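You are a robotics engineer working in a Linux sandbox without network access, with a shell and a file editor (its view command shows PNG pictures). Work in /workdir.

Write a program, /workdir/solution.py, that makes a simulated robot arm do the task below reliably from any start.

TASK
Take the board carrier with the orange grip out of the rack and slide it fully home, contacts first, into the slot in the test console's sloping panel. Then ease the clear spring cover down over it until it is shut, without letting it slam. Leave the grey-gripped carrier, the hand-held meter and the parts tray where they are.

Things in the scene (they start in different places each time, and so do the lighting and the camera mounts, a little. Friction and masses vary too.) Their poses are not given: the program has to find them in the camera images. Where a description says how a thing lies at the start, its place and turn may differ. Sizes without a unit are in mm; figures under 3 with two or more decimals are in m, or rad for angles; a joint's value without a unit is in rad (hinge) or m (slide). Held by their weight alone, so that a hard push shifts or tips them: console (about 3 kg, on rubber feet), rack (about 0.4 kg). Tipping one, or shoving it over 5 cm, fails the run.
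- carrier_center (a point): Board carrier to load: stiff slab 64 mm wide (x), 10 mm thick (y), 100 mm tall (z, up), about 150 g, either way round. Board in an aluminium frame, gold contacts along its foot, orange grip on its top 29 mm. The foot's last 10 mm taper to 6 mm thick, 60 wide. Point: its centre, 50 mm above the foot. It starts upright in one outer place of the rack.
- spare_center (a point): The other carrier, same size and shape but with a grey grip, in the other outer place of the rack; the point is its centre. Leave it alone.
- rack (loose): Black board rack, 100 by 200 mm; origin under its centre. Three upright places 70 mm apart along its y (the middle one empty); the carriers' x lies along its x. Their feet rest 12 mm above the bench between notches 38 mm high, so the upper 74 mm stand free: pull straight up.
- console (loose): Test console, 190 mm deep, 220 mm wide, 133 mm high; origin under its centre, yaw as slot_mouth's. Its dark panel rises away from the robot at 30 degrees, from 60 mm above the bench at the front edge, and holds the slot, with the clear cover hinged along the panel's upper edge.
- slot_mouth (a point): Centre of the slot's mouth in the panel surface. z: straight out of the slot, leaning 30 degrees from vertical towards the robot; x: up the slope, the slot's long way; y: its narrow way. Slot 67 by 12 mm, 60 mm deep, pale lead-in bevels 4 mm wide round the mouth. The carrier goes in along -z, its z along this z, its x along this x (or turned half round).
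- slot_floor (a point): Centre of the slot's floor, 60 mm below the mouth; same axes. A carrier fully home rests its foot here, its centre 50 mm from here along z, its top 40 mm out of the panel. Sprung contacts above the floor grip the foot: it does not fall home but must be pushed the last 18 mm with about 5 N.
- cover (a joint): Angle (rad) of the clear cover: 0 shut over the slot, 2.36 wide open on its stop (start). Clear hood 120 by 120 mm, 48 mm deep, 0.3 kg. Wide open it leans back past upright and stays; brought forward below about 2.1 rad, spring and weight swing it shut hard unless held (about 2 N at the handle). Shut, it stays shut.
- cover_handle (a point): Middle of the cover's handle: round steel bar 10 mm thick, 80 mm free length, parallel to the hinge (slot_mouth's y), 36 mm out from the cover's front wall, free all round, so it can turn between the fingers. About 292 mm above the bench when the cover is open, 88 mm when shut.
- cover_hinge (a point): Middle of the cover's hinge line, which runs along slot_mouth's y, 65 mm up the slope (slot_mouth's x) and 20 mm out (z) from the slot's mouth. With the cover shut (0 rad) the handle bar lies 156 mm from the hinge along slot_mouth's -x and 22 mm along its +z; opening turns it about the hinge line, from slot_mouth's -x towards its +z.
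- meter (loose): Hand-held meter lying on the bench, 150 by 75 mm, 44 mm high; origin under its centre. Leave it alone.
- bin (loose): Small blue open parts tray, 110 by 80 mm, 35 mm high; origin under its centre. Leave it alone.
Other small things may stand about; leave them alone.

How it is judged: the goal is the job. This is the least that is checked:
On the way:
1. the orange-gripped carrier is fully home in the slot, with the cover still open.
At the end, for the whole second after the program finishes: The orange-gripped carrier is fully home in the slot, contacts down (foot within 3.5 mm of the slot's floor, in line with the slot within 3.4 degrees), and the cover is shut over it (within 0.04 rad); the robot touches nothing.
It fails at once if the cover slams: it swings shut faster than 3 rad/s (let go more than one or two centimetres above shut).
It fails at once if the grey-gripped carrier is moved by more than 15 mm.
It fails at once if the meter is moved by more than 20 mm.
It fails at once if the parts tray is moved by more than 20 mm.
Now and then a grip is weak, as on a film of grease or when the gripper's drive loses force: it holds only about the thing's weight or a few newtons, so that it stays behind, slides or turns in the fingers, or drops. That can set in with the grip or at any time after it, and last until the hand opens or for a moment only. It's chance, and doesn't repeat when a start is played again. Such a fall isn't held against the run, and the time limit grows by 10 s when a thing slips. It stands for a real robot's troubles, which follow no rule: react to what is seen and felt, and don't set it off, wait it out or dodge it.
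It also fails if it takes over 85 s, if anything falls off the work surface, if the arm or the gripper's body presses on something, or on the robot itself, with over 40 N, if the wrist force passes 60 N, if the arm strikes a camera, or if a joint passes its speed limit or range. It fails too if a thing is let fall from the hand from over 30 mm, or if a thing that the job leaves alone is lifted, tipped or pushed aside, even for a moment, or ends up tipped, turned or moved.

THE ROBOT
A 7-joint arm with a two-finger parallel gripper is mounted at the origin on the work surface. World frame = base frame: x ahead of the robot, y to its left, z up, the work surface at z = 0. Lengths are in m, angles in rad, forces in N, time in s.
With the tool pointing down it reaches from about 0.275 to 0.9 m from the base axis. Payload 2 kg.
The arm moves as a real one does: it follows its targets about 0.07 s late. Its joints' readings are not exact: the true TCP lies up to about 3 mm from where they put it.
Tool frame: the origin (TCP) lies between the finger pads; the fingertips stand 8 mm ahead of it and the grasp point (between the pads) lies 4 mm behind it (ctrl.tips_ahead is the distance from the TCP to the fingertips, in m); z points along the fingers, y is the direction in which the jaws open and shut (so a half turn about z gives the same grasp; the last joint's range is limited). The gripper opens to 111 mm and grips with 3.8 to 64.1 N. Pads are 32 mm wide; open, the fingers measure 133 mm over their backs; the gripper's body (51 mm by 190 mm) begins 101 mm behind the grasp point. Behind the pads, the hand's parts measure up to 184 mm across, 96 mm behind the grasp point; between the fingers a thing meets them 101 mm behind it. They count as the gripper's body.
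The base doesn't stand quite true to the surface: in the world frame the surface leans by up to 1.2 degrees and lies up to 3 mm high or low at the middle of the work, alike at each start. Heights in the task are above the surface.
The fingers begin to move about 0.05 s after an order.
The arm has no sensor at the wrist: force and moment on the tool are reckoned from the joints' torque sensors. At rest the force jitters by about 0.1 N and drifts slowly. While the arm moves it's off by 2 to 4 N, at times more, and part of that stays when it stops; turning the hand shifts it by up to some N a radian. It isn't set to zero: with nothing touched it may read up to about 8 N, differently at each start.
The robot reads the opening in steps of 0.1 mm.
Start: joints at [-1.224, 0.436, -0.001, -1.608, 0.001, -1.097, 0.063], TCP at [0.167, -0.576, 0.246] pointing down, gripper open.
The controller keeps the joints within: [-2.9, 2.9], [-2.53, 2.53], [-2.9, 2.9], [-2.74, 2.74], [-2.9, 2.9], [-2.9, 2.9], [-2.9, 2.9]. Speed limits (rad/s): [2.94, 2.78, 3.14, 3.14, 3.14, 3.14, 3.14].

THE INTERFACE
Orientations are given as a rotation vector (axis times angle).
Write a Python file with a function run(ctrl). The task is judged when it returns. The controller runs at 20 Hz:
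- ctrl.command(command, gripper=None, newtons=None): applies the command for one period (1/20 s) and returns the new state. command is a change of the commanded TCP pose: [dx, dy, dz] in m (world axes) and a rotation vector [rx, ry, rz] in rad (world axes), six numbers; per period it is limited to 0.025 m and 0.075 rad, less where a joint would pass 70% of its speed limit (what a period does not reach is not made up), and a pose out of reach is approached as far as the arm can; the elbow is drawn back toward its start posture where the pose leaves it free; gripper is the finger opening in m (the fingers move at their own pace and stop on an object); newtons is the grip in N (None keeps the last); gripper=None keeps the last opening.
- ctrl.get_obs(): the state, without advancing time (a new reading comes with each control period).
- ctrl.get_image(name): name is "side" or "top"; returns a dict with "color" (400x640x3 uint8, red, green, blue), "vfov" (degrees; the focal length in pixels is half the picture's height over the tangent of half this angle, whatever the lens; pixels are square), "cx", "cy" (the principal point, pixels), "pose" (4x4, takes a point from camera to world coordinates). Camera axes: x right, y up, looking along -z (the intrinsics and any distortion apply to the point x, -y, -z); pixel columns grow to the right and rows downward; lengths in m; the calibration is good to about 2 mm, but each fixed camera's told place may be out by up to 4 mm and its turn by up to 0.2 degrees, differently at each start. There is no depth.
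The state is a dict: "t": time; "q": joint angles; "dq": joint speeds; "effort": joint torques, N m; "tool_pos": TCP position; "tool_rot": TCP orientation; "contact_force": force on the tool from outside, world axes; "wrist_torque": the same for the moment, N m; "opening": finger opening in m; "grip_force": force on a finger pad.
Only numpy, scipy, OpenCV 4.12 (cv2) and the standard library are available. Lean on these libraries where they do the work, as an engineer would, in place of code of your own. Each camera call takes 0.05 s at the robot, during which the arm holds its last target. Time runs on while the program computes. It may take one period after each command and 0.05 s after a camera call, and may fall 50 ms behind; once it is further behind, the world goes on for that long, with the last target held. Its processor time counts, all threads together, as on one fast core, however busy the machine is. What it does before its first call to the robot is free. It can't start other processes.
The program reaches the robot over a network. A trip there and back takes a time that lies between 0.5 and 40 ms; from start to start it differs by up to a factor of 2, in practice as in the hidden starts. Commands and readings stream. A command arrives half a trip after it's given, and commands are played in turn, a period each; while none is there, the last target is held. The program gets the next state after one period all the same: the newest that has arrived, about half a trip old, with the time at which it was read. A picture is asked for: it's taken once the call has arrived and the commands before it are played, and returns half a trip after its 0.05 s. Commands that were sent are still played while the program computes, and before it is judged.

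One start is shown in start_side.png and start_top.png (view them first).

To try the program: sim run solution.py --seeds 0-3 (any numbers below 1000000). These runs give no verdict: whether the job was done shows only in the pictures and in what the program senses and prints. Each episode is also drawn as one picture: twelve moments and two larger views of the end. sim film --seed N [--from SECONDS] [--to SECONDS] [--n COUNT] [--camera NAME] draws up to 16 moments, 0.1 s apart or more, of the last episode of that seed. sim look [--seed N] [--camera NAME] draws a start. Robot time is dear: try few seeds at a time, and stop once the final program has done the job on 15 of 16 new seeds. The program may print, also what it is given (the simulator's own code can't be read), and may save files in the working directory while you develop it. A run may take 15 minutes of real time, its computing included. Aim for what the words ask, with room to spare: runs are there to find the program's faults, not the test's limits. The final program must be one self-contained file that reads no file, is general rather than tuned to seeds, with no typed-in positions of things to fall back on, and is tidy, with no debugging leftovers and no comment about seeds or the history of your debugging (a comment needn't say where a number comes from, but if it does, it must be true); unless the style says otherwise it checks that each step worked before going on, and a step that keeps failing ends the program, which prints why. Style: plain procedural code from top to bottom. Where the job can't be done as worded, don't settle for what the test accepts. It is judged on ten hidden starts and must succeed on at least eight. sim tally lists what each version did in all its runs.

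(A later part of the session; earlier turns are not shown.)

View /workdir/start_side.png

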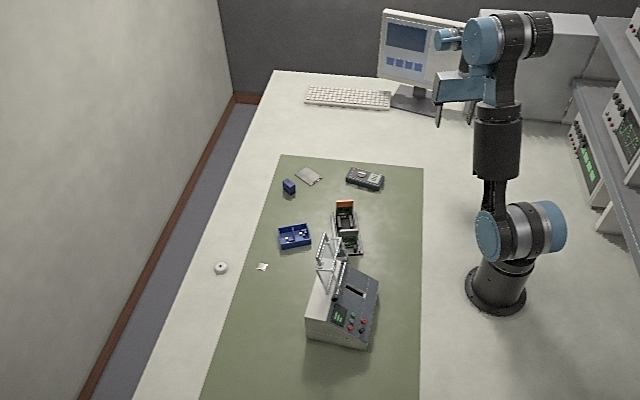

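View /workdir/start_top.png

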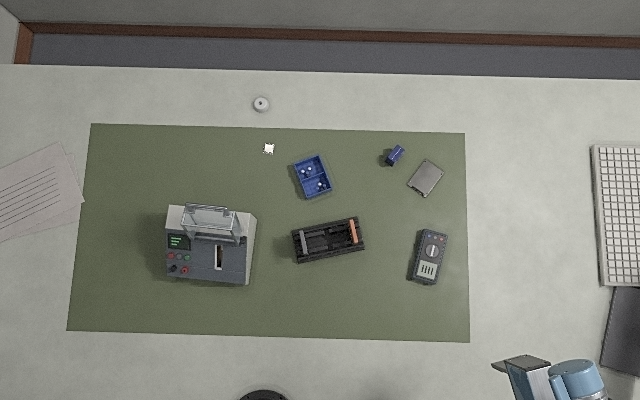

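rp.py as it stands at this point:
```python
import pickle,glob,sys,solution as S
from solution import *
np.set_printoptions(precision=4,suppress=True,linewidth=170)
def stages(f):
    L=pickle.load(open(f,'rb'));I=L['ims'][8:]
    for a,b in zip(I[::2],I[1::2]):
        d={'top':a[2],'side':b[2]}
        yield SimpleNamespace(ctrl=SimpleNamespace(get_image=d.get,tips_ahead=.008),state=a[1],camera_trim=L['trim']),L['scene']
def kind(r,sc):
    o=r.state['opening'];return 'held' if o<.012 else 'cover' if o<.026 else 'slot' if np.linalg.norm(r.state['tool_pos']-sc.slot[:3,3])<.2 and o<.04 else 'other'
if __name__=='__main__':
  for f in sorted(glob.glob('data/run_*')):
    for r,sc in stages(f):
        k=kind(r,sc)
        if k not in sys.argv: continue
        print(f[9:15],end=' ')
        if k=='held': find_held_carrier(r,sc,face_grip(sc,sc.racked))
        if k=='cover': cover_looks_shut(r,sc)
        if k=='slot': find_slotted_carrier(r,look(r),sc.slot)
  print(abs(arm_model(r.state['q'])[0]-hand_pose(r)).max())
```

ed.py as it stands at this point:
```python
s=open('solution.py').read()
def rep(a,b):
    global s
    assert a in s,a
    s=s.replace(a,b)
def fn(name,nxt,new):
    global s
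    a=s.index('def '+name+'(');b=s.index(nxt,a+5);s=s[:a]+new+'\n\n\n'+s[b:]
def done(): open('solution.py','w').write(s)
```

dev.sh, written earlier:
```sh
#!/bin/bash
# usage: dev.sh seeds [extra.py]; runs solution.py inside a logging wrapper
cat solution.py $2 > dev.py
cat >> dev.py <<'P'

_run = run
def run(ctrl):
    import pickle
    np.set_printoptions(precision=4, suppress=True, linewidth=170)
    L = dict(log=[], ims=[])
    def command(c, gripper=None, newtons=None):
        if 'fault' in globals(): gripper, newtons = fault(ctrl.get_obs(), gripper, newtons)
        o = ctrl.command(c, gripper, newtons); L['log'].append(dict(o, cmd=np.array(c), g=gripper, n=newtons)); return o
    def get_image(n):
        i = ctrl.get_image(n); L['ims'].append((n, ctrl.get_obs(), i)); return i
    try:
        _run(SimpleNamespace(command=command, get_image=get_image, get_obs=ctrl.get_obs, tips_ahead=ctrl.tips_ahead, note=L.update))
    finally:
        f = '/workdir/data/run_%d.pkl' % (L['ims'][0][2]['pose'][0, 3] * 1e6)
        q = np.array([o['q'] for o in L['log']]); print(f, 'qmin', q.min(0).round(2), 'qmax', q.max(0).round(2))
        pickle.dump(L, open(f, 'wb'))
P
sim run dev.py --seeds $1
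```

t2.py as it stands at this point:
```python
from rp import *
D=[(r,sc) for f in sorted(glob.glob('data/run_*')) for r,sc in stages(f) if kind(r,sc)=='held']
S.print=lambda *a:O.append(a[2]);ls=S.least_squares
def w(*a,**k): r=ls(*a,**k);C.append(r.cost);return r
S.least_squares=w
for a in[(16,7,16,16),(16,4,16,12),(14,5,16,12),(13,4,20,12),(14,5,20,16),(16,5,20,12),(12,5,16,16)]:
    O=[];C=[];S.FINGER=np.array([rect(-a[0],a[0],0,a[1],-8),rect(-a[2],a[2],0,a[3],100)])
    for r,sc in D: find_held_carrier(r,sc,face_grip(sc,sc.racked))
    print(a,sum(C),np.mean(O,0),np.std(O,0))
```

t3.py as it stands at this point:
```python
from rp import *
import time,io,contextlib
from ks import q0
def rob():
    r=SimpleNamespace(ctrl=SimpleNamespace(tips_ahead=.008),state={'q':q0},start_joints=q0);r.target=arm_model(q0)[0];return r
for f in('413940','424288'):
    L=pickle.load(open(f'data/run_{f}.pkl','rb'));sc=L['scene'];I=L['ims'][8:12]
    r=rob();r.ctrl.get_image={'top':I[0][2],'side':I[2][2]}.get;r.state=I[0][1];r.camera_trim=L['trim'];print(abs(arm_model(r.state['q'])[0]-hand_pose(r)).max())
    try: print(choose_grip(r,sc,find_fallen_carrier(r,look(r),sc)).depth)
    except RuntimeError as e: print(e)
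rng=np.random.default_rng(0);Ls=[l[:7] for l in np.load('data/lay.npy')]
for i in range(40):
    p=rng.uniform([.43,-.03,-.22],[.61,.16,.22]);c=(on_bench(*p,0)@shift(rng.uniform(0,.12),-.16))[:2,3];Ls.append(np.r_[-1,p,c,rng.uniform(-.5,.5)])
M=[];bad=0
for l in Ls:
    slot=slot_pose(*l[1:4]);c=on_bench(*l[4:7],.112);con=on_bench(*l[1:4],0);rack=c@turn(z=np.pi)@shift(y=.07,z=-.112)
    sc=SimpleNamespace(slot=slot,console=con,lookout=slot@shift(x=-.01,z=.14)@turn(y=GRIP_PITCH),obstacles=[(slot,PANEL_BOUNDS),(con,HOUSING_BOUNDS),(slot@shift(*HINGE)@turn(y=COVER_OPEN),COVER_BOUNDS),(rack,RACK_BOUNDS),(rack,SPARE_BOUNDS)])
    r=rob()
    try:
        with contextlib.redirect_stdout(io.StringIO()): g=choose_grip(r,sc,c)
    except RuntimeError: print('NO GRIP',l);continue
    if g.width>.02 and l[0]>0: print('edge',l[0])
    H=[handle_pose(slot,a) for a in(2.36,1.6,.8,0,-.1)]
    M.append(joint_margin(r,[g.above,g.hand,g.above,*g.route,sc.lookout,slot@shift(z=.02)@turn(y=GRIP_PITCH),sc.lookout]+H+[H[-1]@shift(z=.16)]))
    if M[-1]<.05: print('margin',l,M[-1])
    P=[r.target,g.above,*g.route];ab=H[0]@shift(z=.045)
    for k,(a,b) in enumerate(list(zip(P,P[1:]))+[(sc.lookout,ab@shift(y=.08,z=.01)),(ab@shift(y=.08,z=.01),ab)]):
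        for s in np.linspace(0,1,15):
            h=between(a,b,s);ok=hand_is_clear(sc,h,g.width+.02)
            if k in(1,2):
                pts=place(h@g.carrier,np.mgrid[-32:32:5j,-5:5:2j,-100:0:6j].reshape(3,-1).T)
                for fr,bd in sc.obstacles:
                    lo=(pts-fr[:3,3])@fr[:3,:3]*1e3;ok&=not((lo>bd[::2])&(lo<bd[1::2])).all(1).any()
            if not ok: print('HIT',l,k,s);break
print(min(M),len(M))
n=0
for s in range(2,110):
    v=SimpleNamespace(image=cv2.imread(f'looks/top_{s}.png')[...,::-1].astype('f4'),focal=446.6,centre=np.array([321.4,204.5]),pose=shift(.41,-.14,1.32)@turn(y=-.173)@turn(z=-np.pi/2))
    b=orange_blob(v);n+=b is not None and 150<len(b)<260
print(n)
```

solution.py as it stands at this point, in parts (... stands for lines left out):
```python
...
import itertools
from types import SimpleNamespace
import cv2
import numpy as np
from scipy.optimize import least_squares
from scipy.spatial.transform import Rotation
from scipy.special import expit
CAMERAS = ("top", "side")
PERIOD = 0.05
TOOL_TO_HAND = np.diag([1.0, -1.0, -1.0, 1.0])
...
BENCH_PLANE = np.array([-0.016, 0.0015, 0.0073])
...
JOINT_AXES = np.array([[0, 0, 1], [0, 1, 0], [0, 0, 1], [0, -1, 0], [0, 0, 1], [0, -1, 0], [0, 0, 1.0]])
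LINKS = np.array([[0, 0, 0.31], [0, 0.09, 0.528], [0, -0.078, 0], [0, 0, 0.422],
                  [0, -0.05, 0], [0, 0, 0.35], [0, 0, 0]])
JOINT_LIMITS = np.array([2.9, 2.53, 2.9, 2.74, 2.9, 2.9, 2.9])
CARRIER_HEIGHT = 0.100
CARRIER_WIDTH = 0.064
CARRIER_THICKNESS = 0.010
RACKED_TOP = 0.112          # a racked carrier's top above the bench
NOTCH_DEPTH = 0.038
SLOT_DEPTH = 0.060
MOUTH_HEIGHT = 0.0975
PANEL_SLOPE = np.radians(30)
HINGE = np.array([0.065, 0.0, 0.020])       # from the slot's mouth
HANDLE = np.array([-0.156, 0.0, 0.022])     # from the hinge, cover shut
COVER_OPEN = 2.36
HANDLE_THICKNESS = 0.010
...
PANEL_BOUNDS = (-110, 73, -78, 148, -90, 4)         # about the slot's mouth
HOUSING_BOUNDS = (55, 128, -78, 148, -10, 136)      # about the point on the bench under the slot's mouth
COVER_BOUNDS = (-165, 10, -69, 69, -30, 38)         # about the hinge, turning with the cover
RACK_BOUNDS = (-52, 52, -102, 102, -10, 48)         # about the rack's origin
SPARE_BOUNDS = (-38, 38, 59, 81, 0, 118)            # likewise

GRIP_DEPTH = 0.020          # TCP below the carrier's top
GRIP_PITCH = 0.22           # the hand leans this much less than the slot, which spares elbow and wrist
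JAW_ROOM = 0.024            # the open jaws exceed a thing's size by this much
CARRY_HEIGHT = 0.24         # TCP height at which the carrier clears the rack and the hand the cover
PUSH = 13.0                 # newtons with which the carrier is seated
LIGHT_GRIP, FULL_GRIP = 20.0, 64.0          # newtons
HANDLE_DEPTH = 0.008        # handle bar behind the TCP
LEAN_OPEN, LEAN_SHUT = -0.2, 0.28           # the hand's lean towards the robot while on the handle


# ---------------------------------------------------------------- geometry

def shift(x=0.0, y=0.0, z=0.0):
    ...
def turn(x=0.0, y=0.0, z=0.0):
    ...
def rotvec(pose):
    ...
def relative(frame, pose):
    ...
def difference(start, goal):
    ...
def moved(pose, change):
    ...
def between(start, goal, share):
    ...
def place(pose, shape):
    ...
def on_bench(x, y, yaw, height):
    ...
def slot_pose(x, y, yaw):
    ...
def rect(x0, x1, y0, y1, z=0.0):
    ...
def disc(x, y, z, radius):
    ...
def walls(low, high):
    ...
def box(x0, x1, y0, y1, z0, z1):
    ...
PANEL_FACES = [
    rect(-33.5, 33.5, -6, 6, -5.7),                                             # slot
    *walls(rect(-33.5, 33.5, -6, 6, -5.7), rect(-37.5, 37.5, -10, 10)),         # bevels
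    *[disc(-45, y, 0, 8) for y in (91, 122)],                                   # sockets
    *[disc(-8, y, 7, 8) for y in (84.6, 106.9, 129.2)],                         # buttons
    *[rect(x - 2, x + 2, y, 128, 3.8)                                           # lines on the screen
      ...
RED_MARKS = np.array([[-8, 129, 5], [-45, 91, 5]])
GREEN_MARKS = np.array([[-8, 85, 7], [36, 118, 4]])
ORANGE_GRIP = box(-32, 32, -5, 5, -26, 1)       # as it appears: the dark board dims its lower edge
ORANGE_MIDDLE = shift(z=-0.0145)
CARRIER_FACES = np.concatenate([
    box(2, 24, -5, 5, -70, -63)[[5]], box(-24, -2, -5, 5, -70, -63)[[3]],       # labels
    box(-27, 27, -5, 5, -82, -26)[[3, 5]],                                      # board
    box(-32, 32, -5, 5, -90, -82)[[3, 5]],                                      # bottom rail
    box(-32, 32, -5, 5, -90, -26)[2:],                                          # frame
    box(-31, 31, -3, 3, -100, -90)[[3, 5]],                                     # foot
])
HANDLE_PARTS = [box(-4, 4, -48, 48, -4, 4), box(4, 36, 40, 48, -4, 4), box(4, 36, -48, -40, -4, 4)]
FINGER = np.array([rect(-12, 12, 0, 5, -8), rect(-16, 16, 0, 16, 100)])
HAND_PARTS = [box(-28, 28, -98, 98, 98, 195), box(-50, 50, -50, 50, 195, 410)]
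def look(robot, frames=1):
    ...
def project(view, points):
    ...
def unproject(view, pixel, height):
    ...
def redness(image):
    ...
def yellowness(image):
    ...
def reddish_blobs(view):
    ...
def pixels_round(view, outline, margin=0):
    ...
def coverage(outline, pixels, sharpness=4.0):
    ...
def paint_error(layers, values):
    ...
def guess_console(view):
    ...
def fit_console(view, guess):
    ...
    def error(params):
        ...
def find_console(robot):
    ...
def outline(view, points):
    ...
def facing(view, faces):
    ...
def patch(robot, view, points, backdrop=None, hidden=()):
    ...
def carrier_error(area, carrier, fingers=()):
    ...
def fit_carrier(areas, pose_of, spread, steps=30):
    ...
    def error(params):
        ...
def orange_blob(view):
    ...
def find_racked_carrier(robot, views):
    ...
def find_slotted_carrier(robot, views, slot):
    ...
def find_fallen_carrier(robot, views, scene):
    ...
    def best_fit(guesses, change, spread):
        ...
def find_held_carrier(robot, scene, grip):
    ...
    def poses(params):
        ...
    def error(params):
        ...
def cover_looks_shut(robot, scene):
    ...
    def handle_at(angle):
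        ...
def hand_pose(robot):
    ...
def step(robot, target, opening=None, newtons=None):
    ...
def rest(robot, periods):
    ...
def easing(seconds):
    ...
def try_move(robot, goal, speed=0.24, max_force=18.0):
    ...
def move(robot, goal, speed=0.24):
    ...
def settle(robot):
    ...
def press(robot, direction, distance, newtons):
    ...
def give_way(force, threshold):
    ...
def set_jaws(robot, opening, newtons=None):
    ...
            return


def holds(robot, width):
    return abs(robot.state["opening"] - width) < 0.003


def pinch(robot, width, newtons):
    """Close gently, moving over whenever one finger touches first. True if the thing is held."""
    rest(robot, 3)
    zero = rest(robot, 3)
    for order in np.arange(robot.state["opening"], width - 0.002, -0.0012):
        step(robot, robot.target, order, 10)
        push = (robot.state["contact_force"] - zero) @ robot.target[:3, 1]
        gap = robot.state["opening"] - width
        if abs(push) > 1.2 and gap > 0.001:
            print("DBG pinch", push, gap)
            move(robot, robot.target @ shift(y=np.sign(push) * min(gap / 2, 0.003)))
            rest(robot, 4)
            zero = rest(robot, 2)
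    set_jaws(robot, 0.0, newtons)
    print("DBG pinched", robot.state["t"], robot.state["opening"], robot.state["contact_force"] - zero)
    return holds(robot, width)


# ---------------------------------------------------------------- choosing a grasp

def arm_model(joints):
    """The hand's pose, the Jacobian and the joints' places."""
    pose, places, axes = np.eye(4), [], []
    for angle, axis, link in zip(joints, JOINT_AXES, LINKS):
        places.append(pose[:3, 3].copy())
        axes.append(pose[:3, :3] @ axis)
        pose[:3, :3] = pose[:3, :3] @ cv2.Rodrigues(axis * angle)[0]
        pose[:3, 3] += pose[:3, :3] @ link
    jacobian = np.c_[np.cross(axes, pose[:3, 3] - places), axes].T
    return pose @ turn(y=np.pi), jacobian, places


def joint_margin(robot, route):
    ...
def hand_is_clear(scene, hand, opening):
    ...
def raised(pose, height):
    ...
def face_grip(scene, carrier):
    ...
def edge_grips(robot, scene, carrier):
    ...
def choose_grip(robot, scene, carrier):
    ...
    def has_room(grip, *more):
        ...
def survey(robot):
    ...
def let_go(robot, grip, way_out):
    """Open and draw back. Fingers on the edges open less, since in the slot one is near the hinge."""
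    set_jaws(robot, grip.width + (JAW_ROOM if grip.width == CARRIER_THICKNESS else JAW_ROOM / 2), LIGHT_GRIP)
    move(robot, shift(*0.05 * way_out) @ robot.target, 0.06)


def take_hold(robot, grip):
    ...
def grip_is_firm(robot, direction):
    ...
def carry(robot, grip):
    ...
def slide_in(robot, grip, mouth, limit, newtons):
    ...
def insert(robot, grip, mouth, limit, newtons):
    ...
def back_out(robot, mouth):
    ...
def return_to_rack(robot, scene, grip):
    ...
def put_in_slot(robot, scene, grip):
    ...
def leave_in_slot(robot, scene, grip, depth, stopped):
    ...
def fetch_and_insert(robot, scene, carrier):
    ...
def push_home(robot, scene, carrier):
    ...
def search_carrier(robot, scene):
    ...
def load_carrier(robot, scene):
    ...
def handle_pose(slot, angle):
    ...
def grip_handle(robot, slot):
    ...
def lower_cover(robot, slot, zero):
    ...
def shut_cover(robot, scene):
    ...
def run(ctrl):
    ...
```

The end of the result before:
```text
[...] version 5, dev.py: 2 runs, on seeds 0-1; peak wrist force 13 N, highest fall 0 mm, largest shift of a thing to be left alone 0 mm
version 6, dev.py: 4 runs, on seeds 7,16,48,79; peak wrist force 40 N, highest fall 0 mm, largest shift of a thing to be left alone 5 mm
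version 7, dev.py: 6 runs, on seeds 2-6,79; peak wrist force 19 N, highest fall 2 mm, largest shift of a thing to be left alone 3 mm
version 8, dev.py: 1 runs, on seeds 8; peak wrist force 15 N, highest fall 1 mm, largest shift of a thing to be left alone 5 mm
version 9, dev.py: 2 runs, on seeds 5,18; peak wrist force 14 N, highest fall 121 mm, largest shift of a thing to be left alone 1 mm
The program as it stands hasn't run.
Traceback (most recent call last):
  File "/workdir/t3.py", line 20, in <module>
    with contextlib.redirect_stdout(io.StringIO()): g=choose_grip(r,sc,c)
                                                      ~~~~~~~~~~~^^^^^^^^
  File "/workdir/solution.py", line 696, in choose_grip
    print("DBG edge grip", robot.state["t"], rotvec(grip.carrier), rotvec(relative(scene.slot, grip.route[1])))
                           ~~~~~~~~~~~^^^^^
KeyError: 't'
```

```bash
cd /workdir; sed -i "s/state={'q':q0}/state={'q':q0,'t':0}/" t3.py; OMP_NUM_THREADS=1 python3 t3.py | tail -n +10
cat > t4.py <<'E'
from rp import *
for f in sorted(glob.glob('data/run_*')):
    L=pickle.load(open(f,'rb'));sc=L['scene'];rack=sc.obstacles[-1][0];v=sc.backdrops[0]
    X,Y=np.mgrid[-75:75,-125:125];uv=project(v,place(rack,np.dstack([X,Y,0*X+8]))).astype('f4')
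    a,b=[cv2.remap(i.astype('f4').mean(2),uv,None,2) for i in(v.image,L['ims'][-2][2]['color'])]
    m=np.ones(a.shape,'u1');m[30:120,:100]=0
    try: w=cv2.findTransformECC(a,b,np.eye(2,3,dtype='f4'),1,(3,50,1e-5),m,3)[1]
    except Exception: continue
    g=np.gradient(cv2.GaussianBlur(a,(0,0),1.5),axis=0);ys=np.arange(45,205);e1=g[15:35,ys].argmin(0);e2=g[115:135,ys].argmax(0)
    side=fit_carrier([patch(SimpleNamespace(state=L['ims'][0][1]),sc.backdrops[1],place(sc.racked,ORANGE_GRIP))],lambda p:sc.racked@shift(*p),[.005,.005])[0]
    print(f[9:15],'shift',(w@[125,75,1]-[125,75]).round(1),'turn %.1f'%np.degrees(w[1,0]),'yaw err',np.degrees([np.polyfit(ys,e,1)[0] for e in(e1,e2)]).round(1),'side',(relative(sc.racked,side)[:2,3]*1e3).round(1))
    P=[o for o in L['log'] if o['t']<9 and o['opening']<.026][:20]
    if P: print('    ',' '.join('%.0f:%.1f'%(o['opening']*1e3,(o['contact_force']-P[0]['contact_force'])@sc.racked[:3,1]) for o in P))
E
python3 t4.py
```

```text
edge 48.0
HIT [48.    0.45  0.16  0.09  0.49  0.    0.04] 3 0.7142857142857142
edge 79.0
HIT [79.    0.45  0.1  -0.2   0.48 -0.07  0.22] 3 0.7142857142857142
edge 94.0
HIT [94.    0.54  0.1  -0.2   0.57 -0.1   0.52] 3 0.7142857142857142
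HIT [-1.    0.54  0.02 -0.2   0.51 -0.14  0.31] 3 0.7142857142857142
HIT [-1.    0.59  0.09  0.1   0.68 -0.07  0.44] 3 0.7142857142857142
HIT [-1.    0.58 -0.03  0.16  0.61 -0.19  0.23] 3 0.7142857142857142
HIT [-1.    0.46  0.13  0.02  0.5  -0.03 -0.08] 3 0.7142857142857142
HIT [-1.    0.44 -0.01  0.08  0.52 -0.16  0.12] 3 0.7142857142857142
HIT [-1.    0.5   0.16  0.21  0.61  0.02  0.15] 3 0.7142857142857142
HIT [-1.    0.55  0.04 -0.16  0.61 -0.13  0.03] 3 0.7142857142857142
HIT [-1.    0.53  0.03  0.04  0.58 -0.13 -0.11] 3 0.7142857142857142
HIT [-1.    0.59  0.01  0.05  0.61 -0.15  0.33] 3 0.7142857142857142
HIT [-1.    0.57  0.02  0.17  0.6  -0.14 -0.16] 3 0.7142857142857142
HIT [-1.    0.5   0.01 -0.18  0.54 -0.16 -0.2 ] 3 0.7142857142857142
HIT [-1.    0.54  0.15 -0.03  0.65 -0.02 -0.  ] 3 0.7142857142857142
HIT [-1.    0.57  0.06  0.01  0.66 -0.09 -0.09] 3 0.7142857142857142
HIT [-1.    0.56  0.11  0.19  0.61 -0.05  0.23] 3 0.7142857142857142
HIT [-1.    0.6   0.15 -0.21  0.66 -0.02  0.48] 3 0.7142857142857142
HIT [-1.    0.6  -0.    0.21  0.74 -0.14  0.32] 3 0.7142857142857142
HIT [-1.    0.53  0.05  0.19  0.56 -0.1   0.23] 3 0.7142857142857142
HIT [-1.    0.54 -0.02  0.1   0.56 -0.18  0.26] 3 0.7142857142857142
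margin [-1.    0.52  0.15 -0.19  0.59 -0.03 -0.43] -1.0
HIT [-1.    0.52  0.15 -0.19  0.59 -0.03 -0.43] 3 0.7142857142857142
HIT [-1.    0.49  0.05  0.21  0.59 -0.09 -0.24] 3 0.7142857142857142
HIT [-1.    0.47  0.14 -0.12  0.47 -0.02 -0.21] 3 0.7142857142857142
HIT [-1.    0.54  0.08  0.14  0.62 -0.07 -0.21] 3 0.7142857142857142
HIT [-1.    0.53  0.08  0.15  0.57 -0.07 -0.09] 3 0.7142857142857142
HIT [-1.    0.59 -0.02  0.14  0.67 -0.17  0.33] 3 0.7142857142857142
HIT [-1.    0.43  0.04 -0.19  0.48 -0.13 -0.23] 3 0.7142857142857142
HIT [-1.    0.5   0.05 -0.    0.61 -0.11  0.28] 3 0.7142857142857142
HIT [-1.    0.49  0.02  0.16  0.62 -0.12  0.01] 3 0.7142857142857142
HIT [-1.    0.49  0.16 -0.08  0.5  -0.    0.38] 3 0.7142857142857142
HIT [-1.    0.58  0.1   0.2   0.72 -0.04  0.25] 3 0.7142857142857142
HIT [-1.    0.58  0.02 -0.16  0.64 -0.15  0.21] 3 0.7142857142857142
HIT [-1.    0.46  0.05  0.18  0.56 -0.1   0.08] 3 0.7142857142857142
HIT [-1.    0.53 -0.03  0.12  0.67 -0.17  0.09] 3 0.7142857142857142
-1.0 148
108
402201 shift [-0.2  0.1] turn -0.1 yaw err [-0.2 -0.2] side [ 0.7 -0.1]
     25:0.0 24:0.0 23:0.0 22:0.0 20:0.1 19:-0.0 18:-0.0 17:0.1 16:0.1 14:-0.0 13:-0.0 12:-0.1 11:-0.4 10:1.0 10:0.9 10:0.9 10:1.0 10:1.0 10:1.2 10:1.4
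405162 shift [-0.2  0.1] turn 0.1 yaw err [ 0.8 -1.4] side [-1.4  0.7]
     25:0.0 24:-0.1 23:-0.1 22:-0.1 20:-0.1 19:0.1 18:0.0 17:-0.0 16:-0.0 14:-0.1 13:-0.0 12:-0.1 11:-0.1 10:-0.9 10:-0.1 10:-0.2 10:-0.2 10:-0.2 10:-0.2 10:-0.3
405875 shift [ 0. -0.] turn 0.0 yaw err [0.7 1.2] side [ 1.7 -0.9]
     25:0.0 24:-0.1 23:-0.2 22:-0.2 20:-0.2 19:-0.2 18:-0.2 17:-0.2 16:-0.2 14:-0.3 13:-0.1 12:-0.2 11:-0.2 10:0.4 10:-0.2 10:-0.1 10:-0.0 10:-0.2 10:-0.0 10:-0.1
413940 shift [-7.1 -1.3] turn -3.8 yaw err [0.4 0. ] side [0.5 0.6]
     25:0.0 24:-0.1 23:-0.1 22:-0.1 20:-0.0 19:-0.2 18:-0.1 17:-0.1 16:0.0 14:-0.0 13:-0.1 12:-0.1 11:0.1 10:0.8 10:0.2 10:0.3 10:0.3 10:0.3 10:0.6 10:0.6
414886 shift [-0.2 -0.1] turn -0.1 yaw err [0.1 0. ] side [1.1 0.5]
     25:0.0 24:-0.1 23:-0.1 22:0.1 20:-0.1 19:-0.1 18:-0.0 17:0.0 16:0.0 14:-0.0 13:0.1 12:0.1 11:0.1 10:-0.3 10:-0.2 10:-0.2 10:-0.2 10:-0.5 10:-0.6 10:-0.7
416515 shift [-4.3  0.4] turn 0.8 yaw err [-0.  -0.1] side [ 2.7 -2.4]
     25:0.0 24:0.1 23:-0.0 22:0.0 20:0.2 19:-0.1 18:-0.1 17:-0.1 16:-0.1 14:-0.2 13:-0.0 12:0.3 11:2.2 10:1.2 10:-0.5 10:0.6 10:0.1 10:0.0 10:0.1 10:0.1
419836 shift [0.1 0.4] turn -0.2 yaw err [-0.8 -0.6] side [-1.1 -0.1]
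     25:0.0 24:-0.0 23:-0.1 22:-0.1 20:-0.1 19:-0.1 18:-0.1 17:0.0 16:-0.1 14:-0.1 13:0.0 12:-0.1 11:0.0 10:-0.2 10:-0.1 10:-0.1 10:-0.1 10:-0.1 10:-0.1 10:-0.1
421093 shift [-0.3  0.7] turn -0.4 yaw err [-0.5 -0.1] side [-1.2 -1.9]
422322 shift [2.5 0.2] turn 0.3 yaw err [-1.6 -1.8] side [-2.6 -2. ]
     25:0.0 24:0.1 23:0.1 22:0.1 20:0.1 19:0.1 18:0.1 17:0.0 16:0.2 14:0.3 13:0.2 12:0.1 11:0.5 10:-0.2 10:0.2 10:0.2 10:0.4 10:0.6 10:0.8 10:0.7
424288 shift [0.5 0.1] turn -0.1 yaw err [1.7 0.4] side [0.8 1. ]
     25:0.0 24:-0.2 23:-0.1 22:-0.1 20:-0.1 19:-0.2 18:-0.1 17:-0.1 16:-0.1 14:0.0 13:-0.0 12:-0.1 11:-0.1 10:-0.2 10:-0.6 10:-0.4 10:-0.5 10:-0.5 10:-0.5 10:-0.7
428167 shift [2.8 0.1] turn 0.4 yaw err [0.1 0.3] side [ 0.5 -1.2]
     25:0.0 24:0.0 23:-0.1 22:0.0 20:0.0 19:0.0 18:-0.0 17:-0.0 16:-0.0 14:-0.1 13:-0.1 12:-0.0 11:1.6 10:0.8 10:-0.1 10:-0.3 10:0.8 10:0.3 10:0.2 10:0.3
436026 shift [ 5.7 -0. ] turn -0.1 yaw err [0.8 0.2] side [ 0.8 -0.9]
     25:0.0 24:-0.0 23:0.1 22:0.1 20:-0.0 19:-0.1 18:0.0 17:0.2 16:0.1 14:0.0 13:0.4 12:0.2 11:2.1 10:0.9 10:0.1 10:-0.4 10:-0.5 10:-0.4 10:-0.3 10:-0.2
442002 shift [ 1.2 -0.2] turn 0.6 yaw err [0.1 1.5] side [-1.1 -1.6]
     25:0.0 24:0.1 23:0.0 22:-0.0 20:-0.0 19:0.0 18:-0.0 17:-0.1 16:0.1 14:-0.0 13:0.1 12:-0.1 11:-0.1 10:0.2 10:0.5 10:0.5 10:3.7 10:0.9 10:0.9 10:1.0
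```

```bash
cd /workdir; python3 - <<'E'
from ed import *
fn('pinch','# -------','''def pinch(robot, width, newtons):
    """Close softly and centre the hand on the thing by feel, then grip. True if the thing is held."""
    def push():
        return (robot.state["contact_force"] - zero) @ robot.target[:3, 1]

    def gap():
        return robot.state["opening"] - width

    rest(robot, 3)
    zero = rest(robot, 3)
    for order in np.arange(robot.state["opening"], width - 0.002, -0.0012):
        step(robot, robot.target, order, SOFT_GRIP)
        if abs(push()) > 1.2 and gap() > 0.002:
            print("DBG pinch", push(), gap())
            move(robot, robot.target @ shift(y=np.sign(push()) * min(gap() / 2, 0.003)))
            rest(robot, 4)
            zero = rest(robot, 2)
    set_jaws(robot, 0.0)
    # A carrier rocked over in its notch holds the soft jaws ajar; a firm grip would drag the rack along.
    side = np.sign(push())
    print("DBG soft", push(), gap())
    for _ in range(30):
        if gap() < 0.0002 or side * push() < 0.2:
            break
        step(robot, robot.target @ shift(y=side * min(gap() / 2, 0.0003)))
    print("DBG soft end", _, push(), gap())
    set_jaws(robot, 0.0, newtons)
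    return holds(robot, width)''')
rep('LIGHT_GRIP, FULL_GRIP = 20.0, 64.0          # newtons','SOFT_GRIP, LIGHT_GRIP, FULL_GRIP = 4.0, 20.0, 64.0      # newtons')
done()
E
./dev.sh 16; sim tally | tail -2; ./dev.sh 8; ./dev.sh 18 f_drop.py; sim tally | tail -3; python3 t4.py | grep -A1 "^416515\|^436026"
```

```text
seed 16: ran (44.75 s, 0.99 s of it while the program computed)
  peaks (forces smoothed over 0.04 s; joint_speed as a share of its limit): {'wrist_N': 14.87, 'joint_speed': 0.37}
  printed:
    DBG console [ 0.4502  0.1634 -0.0682] [ 0.0057 -0.0018  0.0064] 0.8809175736551123 0.8574465785342065
    DBG soft 1.204404151307017 0.0015899999999999994
    DBG soft end 13 0.13705443582772484 0.0007359999999999988
    DBG pressed 8
    DBG held 14.65 [-0.394  -6.0297 -0.2896  4.9645  1.1191 23.7662]
    DBG slid 23.725 0.06015482107725183 True [ 0.3969  0.9576 13.4121] [-0.0005 -0.0003]
    DBG slotted [0.0001 0.0004 0.0408] 0.9066816546349052
    The carrier stopped on the slot's floor and is seen 59.2 mm deep.
    DBG soft 1.0958203815925334 3.999999999998796e-06
    DBG soft end 0 1.0958203815925334 3.999999999998796e-06
    DBG pressed 5
    DBG shut 41.5667 -0.006000000000000061 [ 0.0005 -0.      0.0002] [ 3.505  -2.8601  2.9912]
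    DBG cover -0.0 0.5056283096065948
    Done: the carrier is home and the cover is shut.
    /workdir/data/run_416515.pkl qmin [-1.22 -0.15 -0.53 -2.46 -0.5  -1.53 -1.22] qmax [ 1.33  0.86  0.33 -1.14  0.15 -0.13  1.07]
seed 16 drawn, picture: /workdir/pics/film_30_16.png
1 run
version 10, dev.py: 1 runs, on seeds 16; peak wrist force 15 N, highest fall 0 mm, largest shift of a thing to be left alone 1 mm
The program as it stands hasn't run.
seed 8: ran (42.88 s, 0.98 s of it while the program computed)
  peaks (forces smoothed over 0.04 s; joint_speed as a share of its limit): {'wrist_N': 13.64, 'joint_speed': 0.36}
  printed:
    DBG console [0.4567 0.1381 0.126 ] [-0.0045 -0.0053 -0.0023] 0.8406036674311488 0.7731923171617762
    DBG soft 1.2159848022231605 0.0018339999999999988
    DBG soft end 5 0.13145060255827748 0.0015899999999999994
    DBG pressed 4
    DBG held 13.2 [-1.3335 -4.4967 -0.661   1.0445  1.5621 10.0778]
    DBG slid 22.2083 0.060468604247873564 True [-0.8075  0.3277  9.3545] [-0.0007 -0.0001]
    DBG slotted [0.0004 0.0001 0.0409] 0.9061939414992659
    The carrier stopped on the slot's floor and is seen 59.1 mm deep.
    DBG soft -0.7599988802836752 3.999999999998796e-06
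    DBG soft end 0 -0.7599988802836752 3.999999999998796e-06
    DBG pressed 5
    DBG shut 39.6833 0.00599999999999995 [0.0021 0.0003 0.0004] [ 6.1713 -4.7778  5.977 ]
    DBG cover 0.01 0.808952684539769
    Done: the carrier is home and the cover is shut.
    /workdir/data/run_436026.pkl qmin [-1.22 -0.12 -0.49 -2.51 -0.3  -1.54 -1.39] qmax [ 1.1   0.68  0.28 -1.32  0.15 -0.08  0.59]
seed 8 drawn, picture: /workdir/pics/film_31_8.png
1 run
seed 18: ran (80.58 s, 2.9 s of it while the program computed)
  peaks (forces smoothed over 0.04 s; joint_speed as a share of its limit): {'wrist_N': 13.12, 'joint_speed': 0.44}
  printed:
    DBG console [ 0.5212  0.2418 -0.1835] [-0.0008  0.0047 -0.0037] 0.8347325157549561 0.7486544415758687
    DBG soft -0.5243234919776848 3.999999999998796e-06
    DBG soft end 0 -0.5243234919776848 3.999999999998796e-06
    DBG pressed 4
    The grip has slackened.
    DBG slotted [ 0.0001 -0.      0.0902] 0.014529032433648337
    The carrier has fallen.
    DBG fallen 2323.1571635677496 2308.0390628394316 [-0.0002 -0.0005 -0.0025 -0.2063  0.0358 -0.0042] [[-0.1633  0.9866  0.0041]
     [ 0.5038  0.1108  0.0044]]
    The carrier is not home yet.
    DBG edge grip 15.8833 [ 1.0831 -1.0831 -1.2848] [-1.0831  1.0831  1.2848]
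    DBG pressed 30
    DBG soft 0.4187957153344777 0.0001719999999999916
    DBG soft end 0 0.4187957153344777 0.0001719999999999916
    DBG held 39.125 [ 0.0666 -1.683  -0.0123  1.05   -0.2047  6.0212]
    DBG slid 44.9333 0.03665828776700118 False [-0.6756  0.509   2.0124] [-0.0005  0.0002]
    DBG slotted [0.     0.0002 0.0548] 0.9204967851706346
    The carrier is not home yet.
    DBG soft -0.5067704499732404 0.00012599999999999938
    DBG soft end 0 -0.5067704499732404 0.00012599999999999938
    DBG slid 59.1167 0.06059656745061621 True [ 0.4696 -0.4014 11.3635] [0.0002 0.0001]
    DBG slotted [-0.0002 -0.0002  0.0402] 0.9295749178920221
    The carrier stopped on the slot's floor and is seen 59.8 mm deep.
    DBG soft -0.21751468555734982 3.999999999998796e-06
    DBG soft end 0 -0.21751468555734982 3.999999999998796e-06
    DBG pressed 7
    DBG shut 77.35 -0.030000000000000082 [ 0.0007 -0.0001  0.001 ] [ 0.5947 -0.7824  4.7407]
    DBG cover -0.01 0.6467954410314131
    Done: the carrier is home and the cover is shut.
    /workdir/data/run_424288.pkl qmin [-1.22 -0.06 -0.57 -2.29 -0.58 -2.01 -1.24] qmax [ 1.15  1.32  0.35 -1.09  0.27 -0.32  1.93]
seed 18 drawn, picture: /workdir/pics/film_32_18.png
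1 run
version 10, dev.py: 2 runs, on seeds 8,16; peak wrist force 15 N, highest fall 0 mm, largest shift of a thing to be left alone 8 mm
version 11, dev.py: 1 runs, on seeds 18; peak wrist force 13 N, highest fall 132 mm, largest shift of a thing to be left alone 1 mm
The program as it stands hasn't run.
416515 shift [-1.  0.] turn 0.2 yaw err [-0.  -0.1] side [ 2.7 -6.3]
     25:0.0 24:0.0 23:0.1 22:-0.0 20:0.2 19:-0.1 18:-0.1 17:0.0 16:-0.1 14:-0.1 13:-0.0 12:0.3 12:1.3 12:1.2 12:1.0 12:1.1 12:1.2 12:1.2 12:1.2 12:1.3
--
436026 shift [7.9 0.4] turn 0.5 yaw err [0.6 0.3] side [ 0.9 -2.4]
     25:0.0 24:0.1 23:-0.0 22:0.1 20:-0.0 19:-0.0 18:-0.1 17:-0.1 16:-0.0 14:-0.0 13:0.1 12:0.5 12:1.3 12:1.2 12:1.3 12:1.5 12:1.6 12:1.6 12:1.6 12:1.4
```

```bash
cd /workdir; python3 - <<'E'
from ed import *
rep('''    side = np.sign(push())
''','''    side, narrowest = np.sign(push()) * (abs(push()) > 0.4), gap()
''')
rep('''        if gap() < 0.0002 or side * push() < 0.2:
            break
        step(robot, robot.target @ shift(y=side * min(gap() / 2, 0.0003)))
''','''        narrowest = min(narrowest, gap())
        if not side or gap() < 0.0002 or gap() > narrowest + 0.0003 or side * push() < -2:
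            break
        step(robot, robot.target @ shift(y=side * min(gap() / 2, 0.0004)))
''')
rep('JAW_ROOM = 0.024','JAW_ROOM = 0.030');rep('else JAW_ROOM / 2)','else 0.012)')
done()
E
./dev.sh 8-9; ./dev.sh 48; sim tally | tail -2
```

```text
seed 8: ran (43.38 s, 0.97 s of it while the program computed)
  peaks (forces smoothed over 0.04 s; joint_speed as a share of its limit): {'wrist_N': 15.4, 'joint_speed': 0.36}
  printed:
    DBG console [0.4567 0.1381 0.126 ] [-0.0045 -0.0053 -0.0023] 0.8406036674311488 0.7731923171617762
    DBG soft 0.7664537297631131 0.0018339999999999988
    DBG soft end 15 -0.6334726174900102 0.00012599999999999938
    DBG pressed 3
    DBG held 13.925 [-1.3069 -4.2522 -0.6358  1.1073  1.8449  5.7094]
    DBG slid 22.4833 0.059835443203362274 True [ 1.347   1.092  10.0881] [-0.0006 -0.0001]
    DBG slotted [0.0004 0.0003 0.0409] 0.9096001142200465
    The carrier stopped on the slot's floor and is seen 59.1 mm deep.
    DBG soft -0.4767726563545962 3.999999999998796e-06
    DBG soft end 0 -0.4767726563545962 3.999999999998796e-06
    DBG pressed 5
    DBG shut 40.2083 0.00599999999999995 [0.0016 0.0002 0.0005] [ 5.8742 -4.6195  5.5649]
    DBG cover 0.01 0.7979579453528183
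    Done: the carrier is home and the cover is shut.
    /workdir/data/run_436026.pkl qmin [-1.22 -0.12 -0.49 -2.51 -0.3  -1.54 -1.39] qmax [ 1.1   0.68  0.28 -1.32  0.15 -0.08  0.59]
seed 9: ran (44.4 s, 0.85 s of it while the program computed)
  peaks (forces smoothed over 0.04 s; joint_speed as a share of its limit): {'wrist_N': 10.95, 'joint_speed': 0.34}
  printed:
    DBG console [0.5802 0.1732 0.1228] [-0.0048  0.006   0.0134] 0.7849753841023053 0.8867547314542187
    DBG soft -0.8734653536149074 0.00012599999999999938
    DBG soft end 0 -0.8734653536149074 0.00012599999999999938
    DBG pressed 3
    DBG held 13.1917 [ 1.2941  0.6289 -0.9774  2.335  -0.9586 74.3335]
    DBG slid 22.1917 0.06120888448256235 True [-0.234   0.5742 13.0071] [-0.0003  0.0002]
    DBG slotted [0.0005 0.0002 0.0404] 0.9302937605835355
    The carrier stopped on the slot's floor and is seen 59.6 mm deep.
    DBG pinch 1.2203894977411236 0.007933999999999998
    DBG soft 1.9433981661397057 -0.00011800000000000005
    DBG soft end 0 1.9433981661397057 -0.00011800000000000005
    DBG pressed 7
    DBG shut 41.2167 -0.0510000000000001 [-0.0002 -0.      0.0007] [-3.8277  5.7538  2.6519]
    DBG cover -0.01 0.7753285290624254
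    Done: the carrier is home and the cover is shut.
    /workdir/data/run_413281.pkl qmin [-1.22  0.16 -0.3  -2.21 -0.17 -1.74 -1.34] qmax [ 0.76  0.74  0.33 -0.89  0.09 -0.22  0.41]
seed 8 drawn, picture: /workdir/pics/film_34_8.png
seed 9 drawn, picture: /workdir/pics/film_34_9.png
2 run
seed 48: ran (55.21 s, 0.89 s of it while the program computed)
  peaks (forces smoothed over 0.04 s; joint_speed as a share of its limit): {'wrist_N': 18.07, 'joint_speed': 0.39}
  printed:
    DBG console [0.4606 0.1501 0.0864] [-0.0028  0.0047  0.0094] 0.7660793620452373 0.8273273373852751
    DBG edge grip 0.0 [-0.2746 -0.2746  1.5533] [ 0.2746  0.2746 -1.5533]
    DBG soft -0.06852435644900205 0.0001719999999999916
    DBG soft end 0 -0.06852435644900205 0.0001719999999999916
    DBG pressed 2
    DBG held 13.9083 [ 0.0802  0.0314 -0.0092  1.2823 -0.1403 12.731 ]
    DBG slid 20.325 0.05006021882793215 False [2.435  1.6373 0.5682] [-0.0001  0.0009]
    DBG slotted [0.     0.0008 0.0405] 0.9367705782698282
    The carrier is not home yet.
    DBG pinch 2.895932828842362 0.004395999999999999
    DBG soft 1.5342289936738847 0.0004919999999999994
    DBG soft end 6 1.1838673737337124 0.00012599999999999938
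    DBG slid 32.8167 0.060606346275382854 True [ 1.0581  1.0484 13.988 ] [-0.0007  0.0037]
    DBG slotted [-0.      0.001   0.0404] 0.9354023862621699
    The carrier stopped on the slot's floor and is seen 59.6 mm deep.
    DBG pinch 1.7838320327649142 0.003176
    DBG soft 1.1204938469377856 -0.00011800000000000005
    DBG soft end 0 1.1204938469377856 -0.00011800000000000005
    DBG pressed 4
    DBG shut 52.0 -0.054000000000000103 [-0.0015 -0.0001 -0.0001] [-4.8979  7.4851  5.5542]
    DBG cover -0.0 0.8454863196174845
    Done: the carrier is home and the cover is shut.
    /workdir/data/run_422322.pkl qmin [-1.22 -0.05 -0.59 -2.48 -0.35 -1.55 -1.34] qmax [ 1.27  0.53  0.21 -1.3   1.65 -0.07  1.28]
seed 48 drawn, picture: /workdir/pics/film_35_48.png
1 run
version 12, dev.py: 3 runs, on seeds 8-9,48; peak wrist force 18 N, highest fall 1 mm, largest shift of a thing to be left alone 1 mm
The program as it stands hasn't run.
```

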